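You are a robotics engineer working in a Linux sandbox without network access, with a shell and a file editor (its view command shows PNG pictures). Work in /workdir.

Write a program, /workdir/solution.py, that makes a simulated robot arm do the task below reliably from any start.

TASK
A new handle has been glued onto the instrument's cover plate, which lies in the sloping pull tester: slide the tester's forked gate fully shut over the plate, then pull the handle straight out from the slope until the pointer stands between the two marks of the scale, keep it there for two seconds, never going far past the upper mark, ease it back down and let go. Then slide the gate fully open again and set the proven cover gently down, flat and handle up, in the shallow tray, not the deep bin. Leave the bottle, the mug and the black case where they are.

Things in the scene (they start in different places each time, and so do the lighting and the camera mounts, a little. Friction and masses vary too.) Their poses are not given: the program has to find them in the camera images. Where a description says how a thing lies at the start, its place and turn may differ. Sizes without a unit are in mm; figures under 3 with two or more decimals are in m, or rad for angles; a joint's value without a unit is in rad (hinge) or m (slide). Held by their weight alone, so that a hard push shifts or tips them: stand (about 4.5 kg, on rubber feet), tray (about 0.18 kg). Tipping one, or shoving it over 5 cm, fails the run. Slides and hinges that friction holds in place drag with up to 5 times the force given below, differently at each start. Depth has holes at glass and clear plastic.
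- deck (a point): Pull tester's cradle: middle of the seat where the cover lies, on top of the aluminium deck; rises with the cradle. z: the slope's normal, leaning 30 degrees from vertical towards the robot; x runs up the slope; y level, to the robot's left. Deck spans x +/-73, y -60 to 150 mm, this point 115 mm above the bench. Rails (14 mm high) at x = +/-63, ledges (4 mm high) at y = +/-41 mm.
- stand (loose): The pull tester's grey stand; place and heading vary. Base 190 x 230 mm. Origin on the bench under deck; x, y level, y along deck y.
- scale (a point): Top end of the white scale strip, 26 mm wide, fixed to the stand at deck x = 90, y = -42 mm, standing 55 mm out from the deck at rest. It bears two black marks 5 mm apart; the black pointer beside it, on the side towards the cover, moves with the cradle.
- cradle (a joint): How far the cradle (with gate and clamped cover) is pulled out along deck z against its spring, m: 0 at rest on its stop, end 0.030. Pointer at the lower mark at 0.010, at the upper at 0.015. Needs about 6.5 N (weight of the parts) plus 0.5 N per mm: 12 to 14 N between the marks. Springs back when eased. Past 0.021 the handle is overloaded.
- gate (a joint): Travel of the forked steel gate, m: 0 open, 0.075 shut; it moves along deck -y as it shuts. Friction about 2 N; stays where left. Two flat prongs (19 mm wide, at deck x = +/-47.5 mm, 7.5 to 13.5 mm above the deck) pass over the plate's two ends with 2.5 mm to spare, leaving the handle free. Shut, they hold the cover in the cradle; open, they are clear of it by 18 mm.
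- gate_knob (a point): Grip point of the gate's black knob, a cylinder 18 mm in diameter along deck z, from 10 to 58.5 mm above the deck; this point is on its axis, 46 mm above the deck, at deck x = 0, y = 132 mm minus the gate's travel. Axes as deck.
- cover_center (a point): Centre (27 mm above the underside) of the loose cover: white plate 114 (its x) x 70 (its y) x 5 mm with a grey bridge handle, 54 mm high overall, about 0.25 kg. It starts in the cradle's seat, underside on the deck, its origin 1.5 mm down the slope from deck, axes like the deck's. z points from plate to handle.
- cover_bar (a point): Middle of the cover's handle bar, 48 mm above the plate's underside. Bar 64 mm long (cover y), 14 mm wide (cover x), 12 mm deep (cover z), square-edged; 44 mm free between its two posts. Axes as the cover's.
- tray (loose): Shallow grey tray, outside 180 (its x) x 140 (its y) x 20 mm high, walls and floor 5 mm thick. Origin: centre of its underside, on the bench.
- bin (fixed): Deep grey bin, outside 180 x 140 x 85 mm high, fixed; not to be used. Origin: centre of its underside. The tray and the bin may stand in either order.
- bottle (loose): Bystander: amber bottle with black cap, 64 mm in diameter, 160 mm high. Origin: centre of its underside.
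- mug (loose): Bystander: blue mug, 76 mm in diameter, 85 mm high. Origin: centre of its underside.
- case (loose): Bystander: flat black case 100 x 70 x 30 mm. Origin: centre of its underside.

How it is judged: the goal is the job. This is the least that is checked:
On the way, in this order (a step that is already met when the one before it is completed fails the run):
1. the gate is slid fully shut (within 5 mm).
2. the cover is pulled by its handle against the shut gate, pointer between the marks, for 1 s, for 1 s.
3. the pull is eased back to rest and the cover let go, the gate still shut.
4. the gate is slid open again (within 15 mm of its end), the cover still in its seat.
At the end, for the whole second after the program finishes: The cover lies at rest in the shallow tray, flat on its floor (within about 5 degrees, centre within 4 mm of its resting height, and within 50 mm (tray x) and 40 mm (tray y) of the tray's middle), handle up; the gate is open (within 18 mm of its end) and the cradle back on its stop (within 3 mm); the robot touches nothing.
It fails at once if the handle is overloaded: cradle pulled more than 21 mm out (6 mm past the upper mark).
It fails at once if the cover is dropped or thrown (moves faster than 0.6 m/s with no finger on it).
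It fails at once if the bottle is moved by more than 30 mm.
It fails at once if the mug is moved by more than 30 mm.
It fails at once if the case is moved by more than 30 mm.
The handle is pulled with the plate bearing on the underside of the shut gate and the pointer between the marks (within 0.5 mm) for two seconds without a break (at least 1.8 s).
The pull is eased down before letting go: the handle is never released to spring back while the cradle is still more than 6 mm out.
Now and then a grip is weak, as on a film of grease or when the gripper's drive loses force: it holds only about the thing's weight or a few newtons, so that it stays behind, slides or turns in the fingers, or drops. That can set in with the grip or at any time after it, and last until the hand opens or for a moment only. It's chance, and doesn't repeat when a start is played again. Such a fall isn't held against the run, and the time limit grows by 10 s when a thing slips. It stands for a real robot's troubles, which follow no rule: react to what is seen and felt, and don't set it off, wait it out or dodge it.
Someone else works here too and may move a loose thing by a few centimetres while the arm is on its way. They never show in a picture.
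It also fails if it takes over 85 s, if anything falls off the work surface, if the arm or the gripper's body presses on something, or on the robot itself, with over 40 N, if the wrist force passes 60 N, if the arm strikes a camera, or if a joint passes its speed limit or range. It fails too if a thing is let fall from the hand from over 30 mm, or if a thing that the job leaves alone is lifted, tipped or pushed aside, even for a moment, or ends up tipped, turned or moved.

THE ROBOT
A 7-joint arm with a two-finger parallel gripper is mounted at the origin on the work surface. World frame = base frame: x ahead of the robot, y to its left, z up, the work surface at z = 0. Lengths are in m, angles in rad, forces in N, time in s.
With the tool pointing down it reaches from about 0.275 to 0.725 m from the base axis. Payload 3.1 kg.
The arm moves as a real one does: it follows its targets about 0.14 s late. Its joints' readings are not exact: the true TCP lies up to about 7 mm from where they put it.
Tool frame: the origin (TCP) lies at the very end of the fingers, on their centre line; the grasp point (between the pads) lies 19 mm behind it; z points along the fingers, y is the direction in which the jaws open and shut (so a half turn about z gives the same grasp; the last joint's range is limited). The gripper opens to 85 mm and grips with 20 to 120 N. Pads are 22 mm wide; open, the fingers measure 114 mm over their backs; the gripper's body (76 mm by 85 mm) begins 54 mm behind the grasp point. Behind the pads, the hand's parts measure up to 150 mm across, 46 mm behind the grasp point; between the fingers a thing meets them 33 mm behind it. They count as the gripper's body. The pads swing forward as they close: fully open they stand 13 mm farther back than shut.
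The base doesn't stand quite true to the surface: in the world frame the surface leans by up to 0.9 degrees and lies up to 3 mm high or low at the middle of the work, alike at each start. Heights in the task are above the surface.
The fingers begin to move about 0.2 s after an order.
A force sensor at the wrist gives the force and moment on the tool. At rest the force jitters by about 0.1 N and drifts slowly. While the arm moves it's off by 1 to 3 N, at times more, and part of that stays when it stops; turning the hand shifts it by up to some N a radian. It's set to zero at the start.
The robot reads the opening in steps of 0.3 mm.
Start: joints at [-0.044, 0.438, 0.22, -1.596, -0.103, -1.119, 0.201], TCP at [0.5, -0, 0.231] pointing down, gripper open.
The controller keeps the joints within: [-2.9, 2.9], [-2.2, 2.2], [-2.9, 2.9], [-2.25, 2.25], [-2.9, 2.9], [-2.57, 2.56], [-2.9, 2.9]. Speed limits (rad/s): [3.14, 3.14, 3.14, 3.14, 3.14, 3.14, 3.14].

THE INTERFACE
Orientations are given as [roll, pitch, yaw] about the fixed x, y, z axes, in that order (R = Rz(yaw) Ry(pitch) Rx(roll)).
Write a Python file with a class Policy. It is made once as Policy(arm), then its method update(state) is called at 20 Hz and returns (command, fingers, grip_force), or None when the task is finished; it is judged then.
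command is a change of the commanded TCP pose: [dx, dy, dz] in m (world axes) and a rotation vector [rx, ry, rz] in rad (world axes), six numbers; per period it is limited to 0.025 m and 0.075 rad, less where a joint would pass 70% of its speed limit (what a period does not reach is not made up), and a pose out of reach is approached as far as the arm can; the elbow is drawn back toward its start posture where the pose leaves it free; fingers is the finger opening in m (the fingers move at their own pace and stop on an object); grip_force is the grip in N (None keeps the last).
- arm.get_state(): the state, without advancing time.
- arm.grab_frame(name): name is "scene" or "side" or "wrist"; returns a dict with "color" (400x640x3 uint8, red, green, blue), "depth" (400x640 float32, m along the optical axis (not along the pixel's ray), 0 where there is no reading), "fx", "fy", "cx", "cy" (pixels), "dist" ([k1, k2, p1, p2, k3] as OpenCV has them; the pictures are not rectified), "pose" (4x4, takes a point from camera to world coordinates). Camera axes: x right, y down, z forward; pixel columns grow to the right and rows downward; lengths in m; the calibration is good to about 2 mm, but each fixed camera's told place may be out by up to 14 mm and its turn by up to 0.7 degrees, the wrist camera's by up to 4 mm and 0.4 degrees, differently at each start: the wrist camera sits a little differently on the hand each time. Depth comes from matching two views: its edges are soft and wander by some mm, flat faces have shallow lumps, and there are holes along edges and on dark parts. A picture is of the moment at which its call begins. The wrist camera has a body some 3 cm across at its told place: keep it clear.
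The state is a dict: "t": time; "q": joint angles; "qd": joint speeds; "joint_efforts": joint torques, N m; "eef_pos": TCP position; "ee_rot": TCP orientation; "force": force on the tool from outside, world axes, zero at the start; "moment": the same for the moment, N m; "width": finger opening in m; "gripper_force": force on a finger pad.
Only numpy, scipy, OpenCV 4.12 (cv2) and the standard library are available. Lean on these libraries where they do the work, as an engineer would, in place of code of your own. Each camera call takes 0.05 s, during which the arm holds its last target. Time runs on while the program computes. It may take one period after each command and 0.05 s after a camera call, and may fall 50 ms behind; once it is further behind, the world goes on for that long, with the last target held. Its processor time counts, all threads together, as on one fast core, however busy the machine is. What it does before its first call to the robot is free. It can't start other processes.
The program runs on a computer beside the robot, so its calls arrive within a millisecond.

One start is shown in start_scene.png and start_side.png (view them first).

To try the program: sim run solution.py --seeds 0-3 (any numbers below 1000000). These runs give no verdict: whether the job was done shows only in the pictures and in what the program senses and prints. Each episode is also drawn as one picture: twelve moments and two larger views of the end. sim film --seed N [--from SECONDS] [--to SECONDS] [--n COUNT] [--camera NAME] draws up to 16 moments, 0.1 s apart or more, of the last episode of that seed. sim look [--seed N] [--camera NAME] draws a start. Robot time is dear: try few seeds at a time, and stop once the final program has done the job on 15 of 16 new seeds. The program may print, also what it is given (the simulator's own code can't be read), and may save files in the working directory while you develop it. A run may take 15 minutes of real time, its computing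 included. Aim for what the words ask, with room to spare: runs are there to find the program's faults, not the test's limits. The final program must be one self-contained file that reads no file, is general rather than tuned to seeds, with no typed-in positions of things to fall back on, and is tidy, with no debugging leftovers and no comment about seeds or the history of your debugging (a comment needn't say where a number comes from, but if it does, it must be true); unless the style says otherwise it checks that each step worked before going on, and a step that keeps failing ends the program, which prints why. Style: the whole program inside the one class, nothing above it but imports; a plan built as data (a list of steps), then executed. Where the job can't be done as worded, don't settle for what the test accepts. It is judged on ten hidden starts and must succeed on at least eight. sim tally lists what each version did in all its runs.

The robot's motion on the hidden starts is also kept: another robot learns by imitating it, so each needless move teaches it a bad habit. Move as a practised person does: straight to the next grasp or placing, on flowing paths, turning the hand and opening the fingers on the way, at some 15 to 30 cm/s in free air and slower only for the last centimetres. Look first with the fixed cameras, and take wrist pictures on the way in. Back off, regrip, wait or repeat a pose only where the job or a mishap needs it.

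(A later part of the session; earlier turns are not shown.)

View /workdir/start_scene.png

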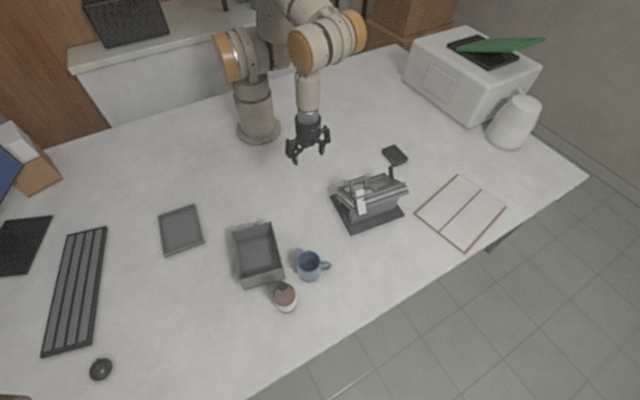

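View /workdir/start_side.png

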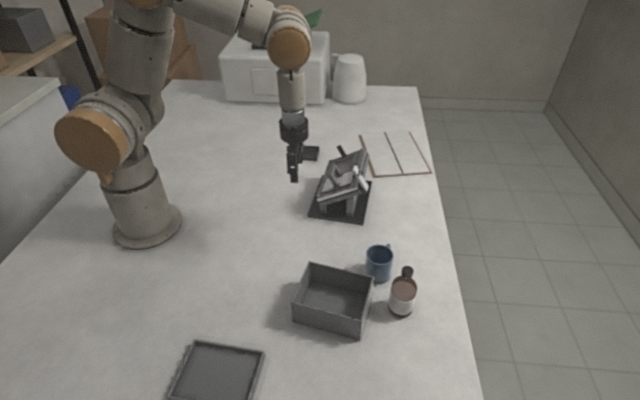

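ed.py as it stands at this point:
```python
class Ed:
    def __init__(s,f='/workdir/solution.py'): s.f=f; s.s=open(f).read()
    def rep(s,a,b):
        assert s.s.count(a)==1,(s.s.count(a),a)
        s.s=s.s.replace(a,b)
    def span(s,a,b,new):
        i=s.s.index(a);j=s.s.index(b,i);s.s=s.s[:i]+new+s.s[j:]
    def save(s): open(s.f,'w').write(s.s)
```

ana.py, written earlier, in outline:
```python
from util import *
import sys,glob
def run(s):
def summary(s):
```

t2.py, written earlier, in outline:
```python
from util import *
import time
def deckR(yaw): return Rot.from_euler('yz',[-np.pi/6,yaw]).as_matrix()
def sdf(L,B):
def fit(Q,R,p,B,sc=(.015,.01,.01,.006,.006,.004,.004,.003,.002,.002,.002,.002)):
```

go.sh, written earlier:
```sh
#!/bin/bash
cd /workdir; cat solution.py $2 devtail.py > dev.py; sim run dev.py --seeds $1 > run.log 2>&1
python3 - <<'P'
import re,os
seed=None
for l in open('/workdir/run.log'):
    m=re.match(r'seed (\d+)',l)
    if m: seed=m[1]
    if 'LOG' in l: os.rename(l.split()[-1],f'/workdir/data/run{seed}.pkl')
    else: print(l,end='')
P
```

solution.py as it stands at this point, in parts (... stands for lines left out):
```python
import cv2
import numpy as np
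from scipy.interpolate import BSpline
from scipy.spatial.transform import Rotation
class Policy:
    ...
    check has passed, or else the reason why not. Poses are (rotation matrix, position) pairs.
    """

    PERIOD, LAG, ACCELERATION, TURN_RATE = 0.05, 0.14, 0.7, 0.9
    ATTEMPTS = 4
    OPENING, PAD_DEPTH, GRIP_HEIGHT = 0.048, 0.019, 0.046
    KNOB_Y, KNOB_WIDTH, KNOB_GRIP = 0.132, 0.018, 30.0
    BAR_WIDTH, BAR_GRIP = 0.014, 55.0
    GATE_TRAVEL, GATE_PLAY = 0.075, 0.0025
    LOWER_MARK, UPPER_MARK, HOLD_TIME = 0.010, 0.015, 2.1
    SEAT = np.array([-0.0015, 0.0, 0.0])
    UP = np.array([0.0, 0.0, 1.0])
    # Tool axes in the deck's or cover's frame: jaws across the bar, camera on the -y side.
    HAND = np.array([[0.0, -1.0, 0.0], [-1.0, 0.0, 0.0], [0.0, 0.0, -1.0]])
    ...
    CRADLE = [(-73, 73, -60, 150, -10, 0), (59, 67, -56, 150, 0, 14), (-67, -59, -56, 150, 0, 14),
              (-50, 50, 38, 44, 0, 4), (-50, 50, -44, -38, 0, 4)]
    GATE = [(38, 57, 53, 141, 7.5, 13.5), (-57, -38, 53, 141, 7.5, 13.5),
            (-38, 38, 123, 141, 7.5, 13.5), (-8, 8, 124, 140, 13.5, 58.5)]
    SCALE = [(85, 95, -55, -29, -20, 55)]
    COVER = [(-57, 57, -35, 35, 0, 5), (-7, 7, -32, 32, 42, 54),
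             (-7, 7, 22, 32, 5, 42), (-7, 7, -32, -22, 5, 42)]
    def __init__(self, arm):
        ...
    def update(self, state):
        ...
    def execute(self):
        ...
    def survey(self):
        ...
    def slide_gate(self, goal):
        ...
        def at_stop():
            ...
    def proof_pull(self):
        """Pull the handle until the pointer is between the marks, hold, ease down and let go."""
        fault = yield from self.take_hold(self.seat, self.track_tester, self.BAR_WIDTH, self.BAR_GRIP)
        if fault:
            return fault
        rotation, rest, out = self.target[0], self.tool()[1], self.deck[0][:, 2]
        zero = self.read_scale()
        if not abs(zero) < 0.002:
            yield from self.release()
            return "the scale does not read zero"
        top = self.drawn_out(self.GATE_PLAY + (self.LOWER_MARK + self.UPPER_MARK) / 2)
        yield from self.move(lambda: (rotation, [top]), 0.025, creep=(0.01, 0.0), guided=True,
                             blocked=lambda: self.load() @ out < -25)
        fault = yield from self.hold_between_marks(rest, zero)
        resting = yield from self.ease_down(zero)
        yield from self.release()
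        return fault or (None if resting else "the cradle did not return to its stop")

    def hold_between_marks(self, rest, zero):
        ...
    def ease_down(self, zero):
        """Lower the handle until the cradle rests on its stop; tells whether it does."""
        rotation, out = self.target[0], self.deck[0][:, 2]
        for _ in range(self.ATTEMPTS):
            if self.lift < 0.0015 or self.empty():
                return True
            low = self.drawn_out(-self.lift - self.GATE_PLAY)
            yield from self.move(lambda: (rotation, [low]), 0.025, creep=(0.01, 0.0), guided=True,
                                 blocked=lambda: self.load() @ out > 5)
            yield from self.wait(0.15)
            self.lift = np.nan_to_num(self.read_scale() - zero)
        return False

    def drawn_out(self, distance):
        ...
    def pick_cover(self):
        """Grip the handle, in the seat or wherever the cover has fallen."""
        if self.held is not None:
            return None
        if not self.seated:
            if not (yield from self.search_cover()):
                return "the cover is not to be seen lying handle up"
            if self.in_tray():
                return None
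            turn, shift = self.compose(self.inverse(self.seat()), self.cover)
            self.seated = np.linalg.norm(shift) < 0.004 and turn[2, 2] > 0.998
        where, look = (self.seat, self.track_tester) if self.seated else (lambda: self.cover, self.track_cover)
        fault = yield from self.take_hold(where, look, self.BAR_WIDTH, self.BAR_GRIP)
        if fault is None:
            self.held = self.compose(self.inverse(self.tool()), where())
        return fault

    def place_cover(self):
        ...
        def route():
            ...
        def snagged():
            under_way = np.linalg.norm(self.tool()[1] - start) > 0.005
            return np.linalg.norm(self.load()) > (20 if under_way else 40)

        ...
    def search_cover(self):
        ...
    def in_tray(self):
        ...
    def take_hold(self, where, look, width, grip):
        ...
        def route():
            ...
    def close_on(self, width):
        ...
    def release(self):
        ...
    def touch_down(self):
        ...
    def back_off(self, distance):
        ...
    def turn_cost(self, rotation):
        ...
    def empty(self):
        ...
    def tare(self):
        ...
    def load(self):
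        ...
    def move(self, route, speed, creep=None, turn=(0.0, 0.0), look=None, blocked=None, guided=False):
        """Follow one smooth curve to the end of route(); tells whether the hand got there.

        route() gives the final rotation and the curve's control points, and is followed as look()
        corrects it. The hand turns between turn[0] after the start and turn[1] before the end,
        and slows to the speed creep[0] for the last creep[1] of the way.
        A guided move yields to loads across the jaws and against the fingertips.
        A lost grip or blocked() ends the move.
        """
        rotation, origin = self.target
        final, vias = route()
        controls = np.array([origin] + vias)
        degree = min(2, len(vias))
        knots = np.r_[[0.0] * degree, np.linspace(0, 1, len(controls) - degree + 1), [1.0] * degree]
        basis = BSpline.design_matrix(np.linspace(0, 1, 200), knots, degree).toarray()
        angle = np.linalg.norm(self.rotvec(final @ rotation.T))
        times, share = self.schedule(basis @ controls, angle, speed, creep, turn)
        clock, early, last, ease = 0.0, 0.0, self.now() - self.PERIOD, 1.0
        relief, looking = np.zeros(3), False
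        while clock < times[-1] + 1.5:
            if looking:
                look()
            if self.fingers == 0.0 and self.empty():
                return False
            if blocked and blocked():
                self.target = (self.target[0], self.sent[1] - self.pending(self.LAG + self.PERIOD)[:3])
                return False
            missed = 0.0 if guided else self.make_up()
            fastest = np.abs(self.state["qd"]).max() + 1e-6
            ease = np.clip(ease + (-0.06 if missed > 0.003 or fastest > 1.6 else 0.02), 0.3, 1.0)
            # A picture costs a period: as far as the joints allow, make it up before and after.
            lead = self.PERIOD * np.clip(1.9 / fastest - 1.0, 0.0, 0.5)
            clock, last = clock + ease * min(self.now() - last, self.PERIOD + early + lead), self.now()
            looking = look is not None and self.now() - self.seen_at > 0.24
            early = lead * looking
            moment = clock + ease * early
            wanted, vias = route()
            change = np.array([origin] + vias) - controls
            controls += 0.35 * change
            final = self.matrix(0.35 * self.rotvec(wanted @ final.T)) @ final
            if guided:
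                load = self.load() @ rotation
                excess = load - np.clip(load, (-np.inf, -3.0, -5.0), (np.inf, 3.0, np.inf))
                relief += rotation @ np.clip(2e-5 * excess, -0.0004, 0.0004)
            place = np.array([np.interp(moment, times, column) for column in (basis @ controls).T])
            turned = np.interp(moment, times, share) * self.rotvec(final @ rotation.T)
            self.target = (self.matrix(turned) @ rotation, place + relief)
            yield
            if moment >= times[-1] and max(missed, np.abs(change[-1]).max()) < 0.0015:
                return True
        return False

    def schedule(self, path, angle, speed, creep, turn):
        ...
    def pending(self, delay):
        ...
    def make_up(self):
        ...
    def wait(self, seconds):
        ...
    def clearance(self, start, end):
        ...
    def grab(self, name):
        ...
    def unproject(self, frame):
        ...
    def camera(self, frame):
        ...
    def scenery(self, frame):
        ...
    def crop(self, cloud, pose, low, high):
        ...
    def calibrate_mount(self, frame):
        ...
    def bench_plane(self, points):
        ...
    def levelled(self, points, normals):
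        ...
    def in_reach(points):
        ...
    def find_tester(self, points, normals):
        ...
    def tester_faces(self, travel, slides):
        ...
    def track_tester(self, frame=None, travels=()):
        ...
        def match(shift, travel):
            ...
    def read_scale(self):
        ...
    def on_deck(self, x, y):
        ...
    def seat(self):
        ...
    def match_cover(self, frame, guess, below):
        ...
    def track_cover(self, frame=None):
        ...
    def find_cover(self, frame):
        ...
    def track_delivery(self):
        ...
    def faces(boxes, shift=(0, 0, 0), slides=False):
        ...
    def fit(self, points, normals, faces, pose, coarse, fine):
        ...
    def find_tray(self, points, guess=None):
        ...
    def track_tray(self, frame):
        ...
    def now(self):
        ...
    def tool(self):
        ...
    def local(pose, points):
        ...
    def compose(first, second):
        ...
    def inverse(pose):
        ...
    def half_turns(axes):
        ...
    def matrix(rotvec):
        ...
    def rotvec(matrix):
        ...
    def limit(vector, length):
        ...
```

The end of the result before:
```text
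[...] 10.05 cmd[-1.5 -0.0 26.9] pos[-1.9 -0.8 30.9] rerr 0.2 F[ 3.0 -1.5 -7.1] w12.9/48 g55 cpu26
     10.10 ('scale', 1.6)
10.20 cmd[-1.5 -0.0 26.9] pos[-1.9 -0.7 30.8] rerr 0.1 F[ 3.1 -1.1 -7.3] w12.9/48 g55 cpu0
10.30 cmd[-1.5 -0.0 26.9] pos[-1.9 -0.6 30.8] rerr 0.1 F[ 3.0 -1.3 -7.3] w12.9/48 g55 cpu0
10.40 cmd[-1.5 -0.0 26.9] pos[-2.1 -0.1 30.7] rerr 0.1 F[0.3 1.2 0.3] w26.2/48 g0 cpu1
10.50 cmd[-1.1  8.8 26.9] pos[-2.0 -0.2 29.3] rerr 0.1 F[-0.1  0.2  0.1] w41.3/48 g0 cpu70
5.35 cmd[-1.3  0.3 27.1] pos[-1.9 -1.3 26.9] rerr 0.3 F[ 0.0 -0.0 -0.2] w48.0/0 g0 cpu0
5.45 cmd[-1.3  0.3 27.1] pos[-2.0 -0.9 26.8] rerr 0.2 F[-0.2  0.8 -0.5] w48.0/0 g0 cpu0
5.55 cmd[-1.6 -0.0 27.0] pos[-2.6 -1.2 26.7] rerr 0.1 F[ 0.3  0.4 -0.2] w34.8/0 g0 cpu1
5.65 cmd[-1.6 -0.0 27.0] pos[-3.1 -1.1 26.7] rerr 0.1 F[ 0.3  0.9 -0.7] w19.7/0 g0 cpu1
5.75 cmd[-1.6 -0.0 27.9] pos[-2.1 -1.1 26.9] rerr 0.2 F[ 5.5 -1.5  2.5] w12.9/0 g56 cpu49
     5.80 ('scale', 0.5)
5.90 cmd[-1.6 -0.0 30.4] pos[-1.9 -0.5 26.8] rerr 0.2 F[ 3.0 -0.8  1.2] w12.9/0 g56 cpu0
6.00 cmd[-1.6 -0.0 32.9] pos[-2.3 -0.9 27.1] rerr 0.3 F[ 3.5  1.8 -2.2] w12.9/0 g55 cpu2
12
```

```bash
cd /workdir; python3 - <<'E'
from ed import Ed
e=Ed()
e.span("        for _ in range(self.ATTEMPTS):\n            if self.lift","            yield from self.move(lambda: (rotation, [low])",'''        low = self.drawn_out(-self.lift - self.GATE_PLAY - 0.0005)
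        for _ in range(self.ATTEMPTS):
            if self.lift < 0.0012 or self.empty():
                return True
''')
e.rep('''            self.lift = np.nan_to_num(self.read_scale() - zero)
''','''            self.lift = np.nan_to_num(self.read_scale() - zero)
            low = self.target[1] - out * (self.lift + self.GATE_PLAY / 2)
''')
e.save()
E
cat > inj_knob.py <<'E'

B0 = Policy
class Policy(B0):
    ts={}
    def update(s,st):
        r=super().update(st)
        if r and s.deck and s.fingers==0:
            x,y,z=s.local(s.deck,st['eef_pos'])
            k='shut' if 'shut' in s.phase and y<.118 and st['width']<.02 else 'open' if 'open' in s.phase and y>.062 and st['width']<.02 else 'pull' if 'pull' in s.phase and z>.039 else None
            if k and k not in s.ts: s.ts[k]=st['t']+(.8 if k=='pull' else 0); print('INJECT',k,s.ts[k])
            if any(0<=st['t']-t<(.06 if k=='pull' else .16) for t in s.ts.values()): r=(r[0],0.024,r[2])
        return r
E
./go.sh 0-0 inj_knob.py;  ./go.sh 4-5 inj_drop.py
```

```text
seed 0: ran (27.15 s, 0.05 s of it while the program computed)
  {'wrist_N': 21.38, 'joint_speed': 0.49}
      steps [0.0, 0.2, 4.6, 6.6, 10.1, 15.3, 17.8, 20.1, 21.6] q4min -1.93 q7max 2.55 stand [601.0  38.0] -14 deg scale [0.7, 12.3, 12.5, 12.8, 0.6, 0.3, 12.4, 11.9, 12.4, 12.3, 12.3, 12.3, 12.3, 12.5, 0.5]
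      Fmax [23, 14, 14, 4, 9] travel [10, 10, 9, 10, 9, 9, 10, 10, 42, 42, 75, 75, 75, 75, 76, 76, 38, 37, 37, 0, 0, 0, 0] minscore 0.95
    INJECT shut 3.65
    At 4.6 s, trying again to shut the gate: the gate stands at 42 mm.
    INJECT pull 9.3
    At 10.1 s, trying again to proof-pull the handle: the handle slipped in the fingers.
    INJECT open 16.85
    At 17.8 s, trying again to open the gate: the gate stands at 38 mm.
    Done: handle proven, gate open, cover in the tray.
      in tray [ 5.1 -1.9 -0. ] [ 0.1 -0.5 -2.1]
1 run
seed 4: ran (26.8 s, 0.05 s of it while the program computed)
  {'wrist_N': 26.02, 'joint_speed': 0.49}
      steps [0.0, 0.2, 4.8, 10.3, 12.8, 14.3, 16.2, 18.9, 21.1, 23.3] q4min -1.89 q7max 2.41 stand [613.0  35.0] -12 deg scale [0.4, 12.5, 12.5, 12.6, 13.0, 12.7, 13.2, 13.3, 13.3, 1.6]
      Fmax [27, 14, 10, 8, 7] travel [5, 4, 5, 5, 4, 4, 4, 4, 75, 75, 75, 75, 75, 0, 0, 0, 0] minscore 0.94
    INJECT 15.25
    At 16.2 s, trying again to set the cover down in the tray: the cover slipped out of the fingers.
    At 18.9 s, trying again to pick up the cover: the cover is not to be seen lying handle up.
    At 21.1 s, trying again to pick up the cover: the cover is not to be seen lying handle up.
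    At 23.3 s, trying again to pick up the cover: the cover is not to be seen lying handle up.
    Stopped: failed 4 times to pick up the cover: the cover is not to be seen lying handle up.
seed 5: ran (26.01 s, 0.06 s of it while the program computed)
  {'wrist_N': 15.26, 'joint_speed': 0.51}
      steps [0.0, 0.3, 4.6, 7.1, 12.4, 15.1, 16.6, 18.5, 20.6] q4min -2.07 q7max 2.43 stand [538.0  85.0] -7 deg scale [0.6, 0.5, 0.3, 12.5, 12.7, 12.6, 12.8, 12.8, 12.7, 12.9, 12.7, 0.4]
      Fmax [15, 13, 15, 16, 24] travel [12, 13, 11, 11, 12, 11, 11, 12, 75, 75, 75, 75, 74, 75, 0, 0, 0, 0] minscore 0.92
    At 7.1 s, trying again to proof-pull the handle: the handle slipped in the fingers.
    INJECT 17.4583
    At 18.5 s, trying again to set the cover down in the tray: the cover slipped out of the fingers.
    Done: handle proven, gate open, cover in the tray.
      in tray [ 0.4 -0.6  0.2] [ -0.6  -0.6 179.1]
2 run
```

```bash
cd /workdir; python3 - <<'E'
from ana import *
F=[f for f in frames(4) if f['t']>16.2][:3]
cv2.imwrite('pics/a.png',np.hstack([f['color'][...,::-1] for f in F]))
E
```

View /workdir/pics/a.png

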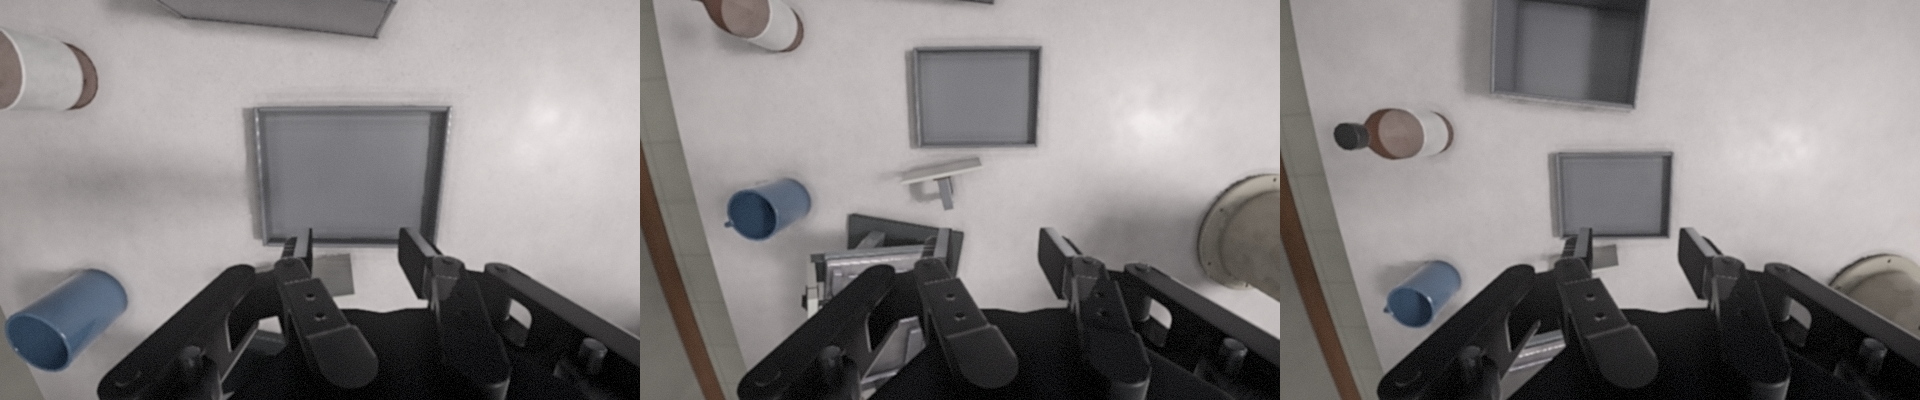

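```bash
cd /workdir; python3 - <<'E'
from ed import Ed
e=Ed()
e.rep("BAR_WIDTH, BAR_GRIP = 0.014, 55.0","BAR_WIDTH, PULL_GRIP, CARRY_GRIP = 0.014, 45.0, 25.0")
e.rep("self.track_tester, self.BAR_WIDTH, self.BAR_GRIP","self.track_tester, self.BAR_WIDTH, self.PULL_GRIP")
e.rep("look, self.BAR_WIDTH, self.BAR_GRIP","look, self.BAR_WIDTH, self.CARRY_GRIP")
e.rep('''            under_way = np.linalg.norm(self.tool()[1] - start) > 0.005
            return np.linalg.norm(self.load()) > (20 if under_way else 40)''','''            under_way = np.linalg.norm(self.tool()[1] - start) > 0.01
            return np.linalg.norm(self.load()) > (20 if under_way else 40) or (under_way and self.load()[2] > 8)''')
e.rep('''            if self.fingers == 0.0 and self.empty():
                return False
            if blocked and blocked():
                self.target = (self.target[0], self.sent[1] - self.pending(self.LAG + self.PERIOD)[:3])
''','''            lost = self.fingers == 0.0 and self.empty()
            if lost or (blocked and blocked()):
                unwanted = self.pending(self.PERIOD + (0.0 if lost else self.LAG))[:3]
                self.target = (self.target[0], self.sent[1] - unwanted)
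''')
e.save()
E
python3 - <<'E'
from ana import *
import solution
from scipy.spatial import cKDTree
from t2 import sdf
P=solution.Policy
B=np.array(P.CRADLE+P.SCALE+P.GATE+[(59,99,-26,-18,14,23)])/1000
g=np.array([[x,y,z] for x in np.linspace(-.057,.057,12) for y in np.linspace(-.035,.035,8) for z in(0,.005)])
for s in (1,2,7,8,9):
    r=run(s);F=frames(s);p=P(None);ob=np.vstack([p.levelled(*p.unproject(f))[0] for f in F[:2]]);D=r['L'][-1]['deck']
    ob=ob[(ob[:,2]>.035)&(ob[:,2]<.19)&(abs(p.local(D,ob)[:,1]-.045)>.13)];T=cKDTree(ob);o=[];o2=[]
    for l in r['L']:
        if l['t']>r['T'][-1] and l['fingers']==0:
            R=Rot.from_euler('xyz',l['ee_rot']).as_matrix()@P.HAND.T;c=(g-[0,0,.027])@R.T+l['eef_pos'];L=p.local(D,c)
            if np.linalg.norm(L.mean(0))>.04: o.append(sdf(L,B)[0].min())
            o2.append(T.query(c)[0].min())
    print(s,'tester %.0f mm, others %.0f mm'%(min(o)*1e3,min(o2)*1e3))
E
cat solution.py; awk 'length>120' solution.py
```

```text
1 tester 32 mm, others 85 mm
2 tester 30 mm, others 59 mm
7 tester 31 mm, others 81 mm
8 tester 29 mm, others 56 mm
9 tester 29 mm, others 67 mm
import cv2
import numpy as np
from scipy.interpolate import BSpline
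from scipy.spatial.transform import Rotation


class Policy:
    """Proof-tests the cover's handle in the pull tester, then lays the cover in the tray.

    Every step is a generator that yields once per control period and returns None when its
    check has passed, or else the reason why not. Poses are (rotation matrix, position) pairs.
    """

    PERIOD, LAG, ACCELERATION, TURN_RATE = 0.05, 0.14, 0.7, 0.9
    ATTEMPTS = 4
    OPENING, PAD_DEPTH, GRIP_HEIGHT = 0.048, 0.019, 0.046
    KNOB_Y, KNOB_WIDTH, KNOB_GRIP = 0.132, 0.018, 30.0
    BAR_WIDTH, PULL_GRIP, CARRY_GRIP = 0.014, 45.0, 25.0
    GATE_TRAVEL, GATE_PLAY = 0.075, 0.0025
    LOWER_MARK, UPPER_MARK, HOLD_TIME = 0.010, 0.015, 2.1
    SEAT = np.array([-0.0015, 0.0, 0.0])
    UP = np.array([0.0, 0.0, 1.0])
    # Tool axes in the deck's or cover's frame: jaws across the bar, camera on the -y side.
    HAND = np.array([[0.0, -1.0, 0.0], [-1.0, 0.0, 0.0], [0.0, 0.0, -1.0]])
    # Shapes, as boxes (x0, x1, y0, y1, z0, z1) in mm.
    CRADLE = [(-73, 73, -60, 150, -10, 0), (59, 67, -56, 150, 0, 14), (-67, -59, -56, 150, 0, 14),
              (-50, 50, 38, 44, 0, 4), (-50, 50, -44, -38, 0, 4)]
    GATE = [(38, 57, 53, 141, 7.5, 13.5), (-57, -38, 53, 141, 7.5, 13.5),
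            (-38, 38, 123, 141, 7.5, 13.5), (-8, 8, 124, 140, 13.5, 58.5)]
    SCALE = [(85, 95, -55, -29, -20, 55)]
    COVER = [(-57, 57, -35, 35, 0, 5), (-7, 7, -32, 32, 42, 54),
             (-7, 7, 22, 32, 5, 42), (-7, 7, -32, -22, 5, 42)]

    def __init__(self, arm):
        self.arm = arm
        # What to do, the step that does it, its arguments, and how many steps to go back on a fault.
        self.plan = [
            ("find the tester and the tray", self.survey, (), 0),
            ("shut the gate", self.slide_gate, (self.GATE_TRAVEL,), 0),
            ("proof-pull the handle", self.proof_pull, (), 0),
            ("open the gate", self.slide_gate, (0.0,), 0),
            ("pick up the cover", self.pick_cover, (), 0),
            ("set the cover down in the tray", self.place_cover, (), 1),
        ]
        self.rng = np.random.default_rng(0)
        self.rays = {}
        self.mount_error, self.zero = np.zeros(3), np.zeros(3)
        self.state = self.target = self.sent = None
        self.trail = [np.zeros(7)]
        self.fingers, self.grip = 0.085, self.KNOB_GRIP
        self.deck = self.tray = self.bench = self.obstacles = None
        self.cover = self.held = None
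        self.seated = True
        self.travel = self.lift = self.seen_at = 0.0
        self.job = self.execute()

    # ---------------------------------------------------------------- execution

    def update(self, state):
        self.state = state
        if self.sent is None:
            self.sent = self.target = self.tool()
        if next(self.job, "finished") == "finished":
            return None
        shift = self.limit(self.target[1] - self.sent[1], 0.0245)
        turn = self.limit(self.rotvec(self.target[0] @ self.sent[0].T), 0.074)
        self.sent = (self.matrix(turn) @ self.sent[0], self.sent[1] + shift)
        self.trail = self.trail[-9:] + [np.r_[self.now(), self.trail[-1][1:] + np.r_[shift, turn]]]
        return np.r_[shift, turn], self.fingers, self.grip

    def execute(self):
        index, faults = 0, [0] * len(self.plan)
        while index < len(self.plan):
            name, step, args, back = self.plan[index]
            fault = yield from step(*args)
            if fault is None:
                index += 1
                continue
            faults[index] += 1
            if faults[index] == self.ATTEMPTS:
                print(f"Stopped: failed {self.ATTEMPTS} times to {name}: {fault}.")
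                return
            print(f"At {self.now():.1f} s, trying again to {name}: {fault}.")
            index -= back
        print("Done: handle proven, gate open, cover in the tray.")

    # ---------------------------------------------------------------- steps

    def survey(self):
        """Locate the tester and the tray from the fixed cameras, then refine from the wrist."""
        views = [self.levelled(*self.unproject(self.grab(name))) for name in ("scene", "side")]
        points, normals = (np.vstack(part) for part in zip(*views))
        frame = self.grab("wrist")
        self.calibrate_mount(frame)
        self.bench = self.bench_plane(self.unproject(frame)[0])
        self.deck = self.find_tester(points, normals)
        self.tray = self.find_tray(points)
        self.obstacles = points[(points[:, 2] > 0.03) & (points[:, 2] < 0.19)]
        seen = self.deck is not None and self.track_tester(frame, [0.0])
        yield
        if not seen:
            return "the tester is not to be seen"
        if self.tray is None:
            return "the tray is not to be seen"

    def slide_gate(self, goal):
        """Grip the knob, slide the gate to the stop at the given travel and let go."""
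        fault = yield from self.take_hold(lambda: self.on_deck(0.0, self.KNOB_Y - self.travel),
                                          lambda: self.track_tester(travels=[self.travel]),
                                          self.KNOB_WIDTH, self.KNOB_GRIP)
        if fault:
            return fault
        (rotation, origin), start = self.target, self.tool()[1]
        sense, stroke = np.sign(goal - self.travel), abs(goal - self.travel)
        ahead, out = -sense * self.deck[0][:, 1], self.deck[0][:, 2]
        # Floating the cradle on its spring keeps the stiff arm from bearing down on the knob.
        # The arm gives way to the gate's drag, so it aims past the stop and halts on reaching it.
        origin = origin + out * max(0.0, (start - origin) @ out)
        vias = [origin + out * 0.003, origin + ahead * stroke / 2 + out * 0.003,
                origin + ahead * (stroke + 0.014) + out * 0.0015]

        def at_stop():
            return (self.tool()[1] - start) @ ahead > stroke - 0.001 or self.load() @ ahead < -20

        yield from self.move(lambda: (rotation, vias), 0.12, creep=(0.025, 0.013), blocked=at_stop, guided=True)
        slipped = self.empty()
        self.fingers = self.OPENING
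        yield from self.wait(0.15)
        self.travel += sense * (self.tool()[1] - start) @ ahead
        seen = self.track_tester(travels=np.linspace(0, self.GATE_TRAVEL, 6) if slipped else [self.travel])
        yield from self.release()
        if not seen:
            return "the gate is not to be seen"
        if abs(self.travel - goal) > 0.003:
            return f"the gate stands at {self.travel * 1000:.0f} mm"

    def proof_pull(self):
        """Pull the handle until the pointer is between the marks, hold, ease down and let go."""
        fault = yield from self.take_hold(self.seat, self.track_tester, self.BAR_WIDTH, self.PULL_GRIP)
        if fault:
            return fault
        rotation, rest, out = self.target[0], self.tool()[1], self.deck[0][:, 2]
        zero = self.read_scale()
        if not abs(zero) < 0.002:
            yield from self.release()
            return "the scale does not read zero"
        top = self.drawn_out(self.GATE_PLAY + (self.LOWER_MARK + self.UPPER_MARK) / 2)
        yield from self.move(lambda: (rotation, [top]), 0.025, creep=(0.01, 0.0), guided=True,
                             blocked=lambda: self.load() @ out < -25)
        fault = yield from self.hold_between_marks(rest, zero)
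        resting = yield from self.ease_down(zero)
        yield from self.release()
        return fault or (None if resting else "the cradle did not return to its stop")

    def hold_between_marks(self, rest, zero):
        """Trim the pull by the scale's reading and time the unbroken hold."""
        middle, out = (self.LOWER_MARK + self.UPPER_MARK) / 2, self.deck[0][:, 2]
        since, deadline = None, self.now() + 3 * self.HOLD_TIME
        while self.now() < deadline:
            yield from self.wait(0.25)
            lift = self.read_scale() - zero
            if self.empty() or (self.tool()[1] - rest) @ out - self.GATE_PLAY - lift > 0.007:
                self.lift = np.nan_to_num(lift)
                return "the handle slipped in the fingers"
            self.lift = middle if np.isnan(lift) else lift
            if not self.LOWER_MARK + 0.0005 < lift < self.UPPER_MARK - 0.0005:
                since = None
            elif since is None:
                since = self.now()
            elif self.now() - since > self.HOLD_TIME - 0.001:
                return None
            if abs(middle - lift) > 0.001:
                self.target = (self.target[0], self.target[1] + out * np.clip(0.5 * (middle - lift), -0.002, 0.002))
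        return "the pointer would not stay between the marks"

    def ease_down(self, zero):
        """Lower the handle until the cradle rests on its stop; tells whether it does."""
        rotation, out = self.target[0], self.deck[0][:, 2]
        low = self.drawn_out(-self.lift - self.GATE_PLAY - 0.0005)
        for _ in range(self.ATTEMPTS):
            if self.lift < 0.0012 or self.empty():
                return True
            yield from self.move(lambda: (rotation, [low]), 0.025, creep=(0.01, 0.0), guided=True,
                                 blocked=lambda: self.load() @ out > 5)
            yield from self.wait(0.15)
            self.lift = np.nan_to_num(self.read_scale() - zero)
            low = self.target[1] - out * (self.lift + self.GATE_PLAY / 2)
        return False

    def drawn_out(self, distance):
        """The target that moves the hand a distance along the slope's normal from where it is."""
        out = self.deck[0][:, 2]
        return self.target[1] + out * ((self.tool()[1] - self.target[1]) @ out + distance)

    def pick_cover(self):
        """Grip the handle, in the seat or wherever the cover has fallen."""
        if self.held is not None:
            return None
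        if not self.seated:
            if not (yield from self.search_cover()):
                return "the cover is not to be seen lying handle up"
            if self.in_tray():
                return None
            turn, shift = self.compose(self.inverse(self.seat()), self.cover)
            self.seated = np.linalg.norm(shift) < 0.004 and turn[2, 2] > 0.998
        where, look = (self.seat, self.track_tester) if self.seated else (lambda: self.cover, self.track_cover)
        fault = yield from self.take_hold(where, look, self.BAR_WIDTH, self.CARRY_GRIP)
        if fault is None:
            self.held = self.compose(self.inverse(self.tool()), where())
        return fault

    def place_cover(self):
        """Carry the cover over whatever is in the way, set it down, let go and check on it."""
        if self.held is None:
            return None
        start, lying = self.target[1], self.target[0] @ self.held[0]
        cruise = self.clearance(start, self.tray[1]) + self.GRIP_HEIGHT - self.PAD_DEPTH
        leave = [start + lying[:, 2] * 0.03, start + lying[:, 2] * 0.085]
        leave[1][2] = max(leave[1][2], cruise + 0.02)
        beside = self.local(self.deck, start)[1]
        if beside > -0.08:
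            leave.append(leave[1] - self.deck[0][:, 1] * (beside + 0.11))
        self.seated = False

        def route():
            axes = max(self.half_turns(self.tray[0]), key=lambda option: option[:, 0] @ lying[:, 0])
            rotation, down = self.compose((axes, self.tray[1]), self.inverse(self.held))
            return rotation, leave + [down + self.UP * rise for rise in (cruise, 0.05, 0.0025)]

        def snagged():
            under_way = np.linalg.norm(self.tool()[1] - start) > 0.01
            return np.linalg.norm(self.load()) > (20 if under_way else 40) or (under_way and self.load()[2] > 8)

        arrived = yield from self.move(route, 0.28, creep=(0.01, 0.0), turn=(0.05, 0.06),
                                       look=self.track_delivery, blocked=snagged)
        down = arrived and (yield from self.touch_down())
        if self.empty():
            self.held = None
            yield from self.release()
            return "the cover slipped out of the fingers"
        if not down:
            return "the cover did not come down on the tray's floor"
        self.cover, self.held = self.compose(self.tool(), self.held), None
        yield from self.release()
        yield from self.back_off(0.06)
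        frame = self.grab("wrist")
        self.track_tray(frame)
        if not (self.track_cover(frame) and self.in_tray()):
            return "the cover does not lie flat in the tray"

    def search_cover(self):
        """Look for the fallen cover from here, then from higher up, behind and ahead."""
        yield from self.wait(0.3)
        here = self.target[1]
        level = self.matrix(np.cross(self.target[0][:, 2], -self.UP)) @ self.target[0]
        for ahead in (None, -0.1, 0.06):
            if ahead is not None:
                view = np.r_[(here + level[:, 0] * ahead)[:2], 0.28]
                clear = np.r_[self.target[1][:2], 0.28]
                yield from self.move(lambda: (level, [clear, view]), 0.25, turn=(0.02, 0.0))
            frame = self.grab("wrist")
            if self.find_cover(frame):
                self.track_tray(frame)
                return True
        return False

    def in_tray(self):
        rotation, place = self.compose(self.inverse(self.tray), self.cover)
        return rotation[2, 2] > np.cos(np.radians(4)) and np.all(np.abs(place) < (0.04, 0.035, 0.004))

    # ---------------------------------------------------------------- hand

    def take_hold(self, where, look, width, grip):
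        """Go to the knob or bar standing on the pose where() and close the fingers on it."""
        self.fingers, self.grip = self.OPENING, grip
        pose, origin = where(), self.target[1]
        hand = self.HAND
        if not self.seated:
            hand = min(self.half_turns(hand.T), key=lambda option: self.turn_cost(pose[0] @ option.T)).T
        here = self.local(pose, origin)
        aligned = abs(here[0]) < 0.008 and np.linalg.norm(self.rotvec(self.target[0].T @ pose[0] @ hand)) < 0.1
        direct = aligned and (abs(here[1]) < 0.02 or (self.seated and here[2] < self.GRIP_HEIGHT))

        def route():
            axes, base = where()
            goal = base + axes[:, 2] * (self.GRIP_HEIGHT - self.PAD_DEPTH)
            if direct:
                return axes @ hand, [goal]
            over = goal + axes[:, 2] * 0.09
            if self.seated:
                return axes @ hand, [over, goal + axes[:, 2] * 0.04, goal]
            height = max(over[2], self.clearance(origin, goal))
            leave = [origin + self.UP * (height - origin[2])] if origin[2] < height else []
            return axes @ hand, leave + [np.r_[over[:2], height], goal + axes[:, 2] * 0.05, goal]

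        self.tare()
        arrived = yield from self.move(route, 0.25, creep=(0.04, 0.0), turn=(0.0, 0.0 if direct else 0.04),
< truncated lines 303-515 >
        middle = pads & (np.abs(points[:, 2] + 0.032) < 0.011)
        edge, face = points[middle & (normals[:, 0] > 0.8)], points[middle & (normals[:, 1] < -0.8)]
        heel = points[pads & (np.abs(points[:, 2] + 0.0505) < 0.006) & (normals[:, 2] < -0.8)]
        for axis, (seen, nominal) in enumerate(((edge, 0.011), (face, half), (heel, -0.0505))):
            if len(seen) > 8:
                self.mount_error[axis] = np.median(seen[:, axis]) - nominal

    def bench_plane(self, points):
        """Coefficients (a, b, c) of the bench, z = a x + b y + c."""
        points = points[(np.abs(points[:, 2]) < 0.03) & self.in_reach(points)][::10]
        terms = np.c_[points[:, :2], np.ones(len(points))]
        plane = np.array([0.0, 0.0, np.median(points[:, 2])])
        for band in (0.01, 0.005, 0.003):
            flat = np.abs(points[:, 2] - terms @ plane) < band
            plane = np.linalg.lstsq(terms[flat], points[flat, 2], rcond=None)[0]
        return plane

    def levelled(self, points, normals):
        """The points within reach, with z measured from the bench."""
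        keep = self.in_reach(points) & (points[:, 2] > -0.03)
        points, plane = points[keep], self.bench_plane(points)
        points[:, 2] -= points[:, :2] @ plane[:2] + plane[2]
        return points, normals[keep]

    @staticmethod
    def in_reach(points):
        return (points[:, 0] > 0.17) & (points[:, 0] ** 2 + points[:, 1] ** 2 < 0.85 ** 2)

    # ---------------------------------------------------------------- tester

    def find_tester(self, points, normals):
        """Rough deck pose: the largest patch at the deck's height, fitted with the model."""
        high = (points[:, 2] > 0.1) & (points[:, 2] < 0.19)
        cells = tuple(((points[high, :2] + (0, 0.85)) / 0.005).astype(int).T)
        image = np.zeros((171, 341), np.uint8)
        image[cells] = 1
        count, labels, stats, _ = cv2.connectedComponentsWithStats(cv2.dilate(image, None))
        if count < 2:
            return None
        patch = labels[cells] == 1 + stats[1:, cv2.CC_STAT_AREA].argmax()
        middle = np.r_[np.median(points[high][patch, :2], axis=0), 0.115]
        near = (np.linalg.norm(points - middle, axis=1) < 0.16) & (points[:, 2] > 0.07)
        fits = []
        for heading in (-0.5, 0.0, 0.5):
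            axes = Rotation.from_euler("yz", [-np.pi / 6, heading]).as_matrix()
            guess = (axes, middle - axes @ (0.02, 0.035, 0.0))
            fits.append(self.fit(points[near], normals[near], self.tester_faces(0.0, True), guess, 0.03, 0.005))
        return max(fits, key=lambda fit: fit[1])[0]

    def tester_faces(self, travel, slides):
        parts = (self.faces(self.CRADLE + self.SCALE), self.faces(self.COVER, self.SEAT),
                 self.faces(self.GATE, (0, -travel, 0), slides))
        return tuple(np.concatenate(item) for item in zip(*parts))

    def track_tester(self, frame=None, travels=()):
        """Update the deck's pose from a wrist picture, and the gate's travel if given guesses of it."""
        cloud = self.crop(self.scenery(frame or self.grab("wrist")), self.deck,
                          (-0.12, -0.11, -0.045), (0.14, 0.2, 0.085))
        if len(cloud[0]) < 500:
            return False

        def match(shift, travel):
            guess = (self.deck[0], self.deck[1] + shift)
            pose, score, slid = self.fit(*cloud, self.tester_faces(travel, len(travels) > 0), guess, 0.02, 0.0015)
            return score, pose, travel + slid

        matches = [match(0.0, travel) for travel in travels] or [match(0.0, self.travel)]
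        for shift in np.array([(0, 0.03, 0), (0, -0.03, 0), (0.03, 0, 0), (-0.03, 0, 0)]):
            if max(found[0] for found in matches) < 0.82:
                matches.append(match(shift, self.travel))
        score, pose, travel = max(matches, key=lambda found: found[0])
        if score > 0.7:
            self.deck, self.travel = pose, travel
        return score > 0.7

    def read_scale(self):
        """The cradle's lift, from the rail's height against the fixed scale's top; NaN if unseen."""
        points, normals = self.unproject(self.grab("wrist"))
        x, y, z = self.local(self.deck, points).T
        beside = (normals @ self.deck[0][:, 2] > 0.9) & (np.abs(y + 0.042) < 0.01)
        top = z[beside & (np.abs(x - 0.09) < 0.004) & (z > 0.047)]
        rail = z[beside & (np.abs(x - 0.063) < 0.003) & (z > 0.008)]
        if min(len(top), len(rail)) < 6:
            return np.nan
        return (np.median(rail) - 0.014) - (np.median(top) - 0.055)

    def on_deck(self, x, y):
        return self.deck[0], self.deck[1] + self.deck[0] @ (x, y, 0.0)

    def seat(self):
        return self.on_deck(*self.SEAT[:2])

    # ---------------------------------------------------------------- cover

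    def match_cover(self, frame, guess, below):
        """The cover's pose near a guess, as far as `below` under it; None if it is not there."""
        cloud = self.crop(self.scenery(frame), guess, (-0.055, -0.04, -below), (0.055, 0.04, 0.062))
        if len(cloud[0]) < 150:
            return None
        pose, score, _ = self.fit(*cloud, self.faces(self.COVER), guess, 0.012, 0.0015)
        bar = self.crop(cloud, pose, (-0.009, -0.034, 0.051), (0.009, 0.034, 0.057))[0]
        return pose if score > 0.7 and len(bar) > 15 else None

    def track_cover(self, frame=None):
        pose = self.match_cover(frame or self.grab("wrist"), self.cover, -0.001)
        self.cover = pose or self.cover
        return pose is not None

    def find_cover(self, frame):
        """Find the cover by a reddish glue bead with a plate around it and a bar above it."""
        points, normals = self.scenery(frame)
        red, green, blue = cv2.split(cv2.GaussianBlur(frame["color"], (3, 3), 0).astype(np.float32))
        tint = ((red - green) / (red + green + blue + 30))[::2, ::2]
        beads = (tint - np.median(tint) > 0.02) & (frame["depth"][::2, ::2] == 0)
        _, labels, stats, _ = cv2.connectedComponentsWithStats(beads.astype(np.uint8))
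        rotation, origin = self.camera(frame)
        for label in 1 + np.argsort(-stats[1:, cv2.CC_STAT_AREA])[:8]:
            bead = labels == label
            depths = frame["depth"][::2, ::2][cv2.dilate(bead.astype(np.uint8), None, iterations=3) > 0]
            if not depths.any():
                continue
            spot = origin + rotation @ self.rays["wrist"][bead].mean(axis=0) * np.median(depths[depths > 0])
            around = (np.linalg.norm(points - spot, axis=1) < 0.035) & (normals[:, 2] > 0.55)
            if around.sum() < 30:
                continue
            up = np.median(normals[around], axis=0)
            up /= np.linalg.norm(up)
            heights = points @ up - np.median(points[around] @ up) + 0.005
            bar = points[(np.abs(heights - 0.054) < 0.006) & (normals @ up > 0.85)
                         & (np.linalg.norm(points - spot - up * 0.049, axis=1) < 0.07)]
            if len(bar) < 15:
                continue
            middle = bar.mean(axis=0)
            across = np.cross(np.linalg.svd(bar - middle, full_matrices=False)[2][0], up)
            across /= np.linalg.norm(across)
            guess = (np.c_[across, np.cross(up, across), up], middle - up * 0.054)
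            pose = self.match_cover(frame, guess, -0.001)
            if pose:
                self.cover = pose
                return True
        return False

    def track_delivery(self):
        """On the way: notice if the cover has shifted in the fingers, and follow the tray."""
        frame = self.grab("wrist")
        pose = self.match_cover(frame, self.compose(frame["tool"], self.held), 0.02)
        if pose:
            # Between flat pads the cover can only slide along them and turn about the jaws' axis.
            turn, shift = self.compose(self.inverse(self.compose(frame["tool"], self.held)), pose)
            tilt = self.rotvec(turn)[0]
            self.held = self.compose(self.held, (self.matrix((tilt * (abs(tilt) > 0.03), 0, 0)), shift * (0, 1, 1)))
        self.track_tray(frame)

    # ---------------------------------------------------------------- model fitting

    @staticmethod
    def faces(boxes, shift=(0, 0, 0), slides=False):
        """Low corners, high corners, normals and freedom to slide along -y of the boxes' tops and sides."""
        lows, highs, normals = [], [], []
        for box in np.array(boxes) / 1000:
            for axis, side in ((0, 0), (0, 1), (1, 0), (1, 1), (2, 1)):
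                low, high = box[::2].copy(), box[1::2].copy()
                low[axis] = high[axis] = box[2 * axis + side]
                lows.append(low + shift)
                highs.append(high + shift)
                normals.append(np.eye(3)[axis] * (2 * side - 1))
        return np.array(lows), np.array(highs), np.array(normals), np.full(len(lows), slides)

    def fit(self, points, normals, faces, pose, coarse, fine):
        """Robust ICP of a box model; returns its pose, the share of points on it and its slide's shift."""
        lows, highs, outward, slides = (item.astype(np.float32) for item in faces)
        (rotation, origin), slid = pose, 0.0
        upward = normals @ rotation[:, 2] > 0.8
        picks = np.concatenate([self.rng.permutation(np.flatnonzero(kind))[:300] for kind in (upward, ~upward)])
        points, normals = points[picks], normals[picks]
        for scale in np.geomspace(coarse, fine, 12):
            local = self.local((rotation, origin), points).astype(np.float32)
            cost = (1 - (normals @ rotation).astype(np.float32) @ outward.T) * np.float32((2 * scale + 0.002) ** 2)
            for axis in range(3):
                column = local[:, axis, None]
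                cost += (column - np.minimum(np.maximum(column, lows[:, axis]), highs[:, axis])) ** 2
            face = cost.argmin(axis=1)
            offset = local - np.clip(local, lows[face], highs[face])
            distance = np.linalg.norm(offset, axis=1)
            direction = offset / np.maximum(distance, 1e-9)[:, None]
            weight = 1 / (1 + (distance / scale) ** 2) ** 2
            jacobian = np.c_[direction, np.cross(local, direction), -direction[:, 1] * slides[face]]
            damping = np.diag([0.3] * 3 + [0.003] * 3 + [0.3])
            step = np.linalg.solve(jacobian.T @ (jacobian * weight[:, None]) + damping,
                                   jacobian.T @ (weight * distance))
            origin, rotation = origin + rotation @ step[:3], rotation @ self.matrix(step[3:6])
            lows[:, 1] -= slides * step[6]
            highs[:, 1] -= slides * step[6]
            slid += step[6]
        return (rotation, origin), np.mean(distance < 1.5 * fine), slid

    # ---------------------------------------------------------------- tray

    def find_tray(self, points, guess=None):
        """Pose of the tray's floor, by its low rim in a height map, anywhere or around a guess."""
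        if guess is None:
            cell, corner, size = 0.005, np.array([0.15, -0.85]), (140, 340)
            headings = np.radians(np.arange(-90, 90, 6))
        else:
            cell, corner, size = 0.003, guess[1][:2] - 0.195, (130, 130)
            headings = np.arctan2(guess[0][1, 0], guess[0][0, 0]) + np.radians(np.arange(-16, 17, 2))
        cells = np.floor((points[:, :2] - corner) / cell).astype(int)
        inside = (cells[:, 0] >= 0) & (cells[:, 0] < size[0]) & (cells[:, 1] >= 0) & (cells[:, 1] < size[1])
        heights = np.full(size, -1.0, np.float32)
        np.maximum.at(heights.ravel(), np.ravel_multi_index(cells[inside].T, size), points[inside, 2].astype(np.float32))
        tall = cv2.dilate((heights > 0.032).astype(np.uint8), None, iterations=2) > 0
        rim = np.clip((heights - 0.009) / 0.007, -0.3, 1)
        rim[(heights == -1) | tall] = 0
        reach = int(0.13 / cell)
        u, v = np.mgrid[-reach:reach + 1, -reach:reach + 1] * cell
        best = (-np.inf,)
        for heading in headings:
            c, s = np.cos(heading), np.sin(heading)
            gap = np.maximum(np.abs(c * u + s * v) - 0.0875, np.abs(c * v - s * u) - 0.0675)
            wall = np.exp(-(gap / 0.005) ** 2)
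            around = (gap < -0.01) | ((gap > 0.01) & (gap < 0.02))
            template = (wall / wall.sum() - around / around.sum()).astype(np.float32)
            _, score, _, spot = cv2.minMaxLoc(cv2.matchTemplate(rim, template, cv2.TM_CCORR))
            best = max(best, (score, heading, spot[::-1]))
        score, heading, spot = best
        if score < 0.25:
            return None
        centre = corner + (np.array(spot) + reach + 0.5) * cell
        tilt = self.matrix((self.bench[1], -self.bench[0], 0))
        return tilt @ self.matrix((0, 0, heading)), np.r_[centre, self.bench @ np.r_[centre, 1] + 0.005]

    def track_tray(self, frame):
        """Update the tray's pose from a wrist picture that shows enough of it."""
        cloud = self.scenery(frame)
        if len(self.crop(cloud, self.tray, (-0.09, -0.07, -0.015), (0.09, 0.07, 0.025))[0]) < 1500:
            return
        points = cloud[0].copy()
        if self.held is not None:
            x, y, z = self.local(self.compose(frame["tool"], self.held), points).T
            points = points[(np.abs(x) > 0.062) | (np.abs(y) > 0.04) | (z < -0.004)]
        over_bench = points[:, 2] - points[:, :2] @ self.bench[:2] - self.bench[2]
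        tray = self.find_tray(np.c_[points[:, :2], over_bench], self.tray)
        if tray:
            x, y, z = self.local(tray, points).T
            floor = z[(np.abs(x) < 0.075) & (np.abs(y) < 0.058) & (np.abs(y) > 0.042) & (np.abs(z) < 0.01)]
            height = tray[1][2] + np.median(floor) if len(floor) > 50 else self.tray[1][2]
            self.tray = (tray[0], np.r_[tray[1][:2], height])

    # ---------------------------------------------------------------- helpers

    def now(self):
        return self.state["t"]

    def tool(self):
        return Rotation.from_euler("xyz", self.state["ee_rot"]).as_matrix(), np.array(self.state["eef_pos"])

    @staticmethod
    def local(pose, points):
        return (points - pose[1]) @ pose[0]

    @staticmethod
    def compose(first, second):
        return first[0] @ second[0], first[1] + first[0] @ second[1]

    @staticmethod
    def inverse(pose):
        return pose[0].T, -pose[0].T @ pose[1]

    @staticmethod
    def half_turns(axes):
        return axes, axes * (-1.0, -1.0, 1.0)

    @staticmethod
    def matrix(rotvec):
        return Rotation.from_rotvec(rotvec).as_matrix()

    @staticmethod
    def rotvec(matrix):
        return Rotation.from_matrix(matrix).as_rotvec()

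    @staticmethod
    def limit(vector, length):
        return vector * min(1.0, length / max(np.linalg.norm(vector), 1e-12))
        np.maximum.at(heights.ravel(), np.ravel_multi_index(cells[inside].T, size), points[inside, 2].astype(np.float32))
```

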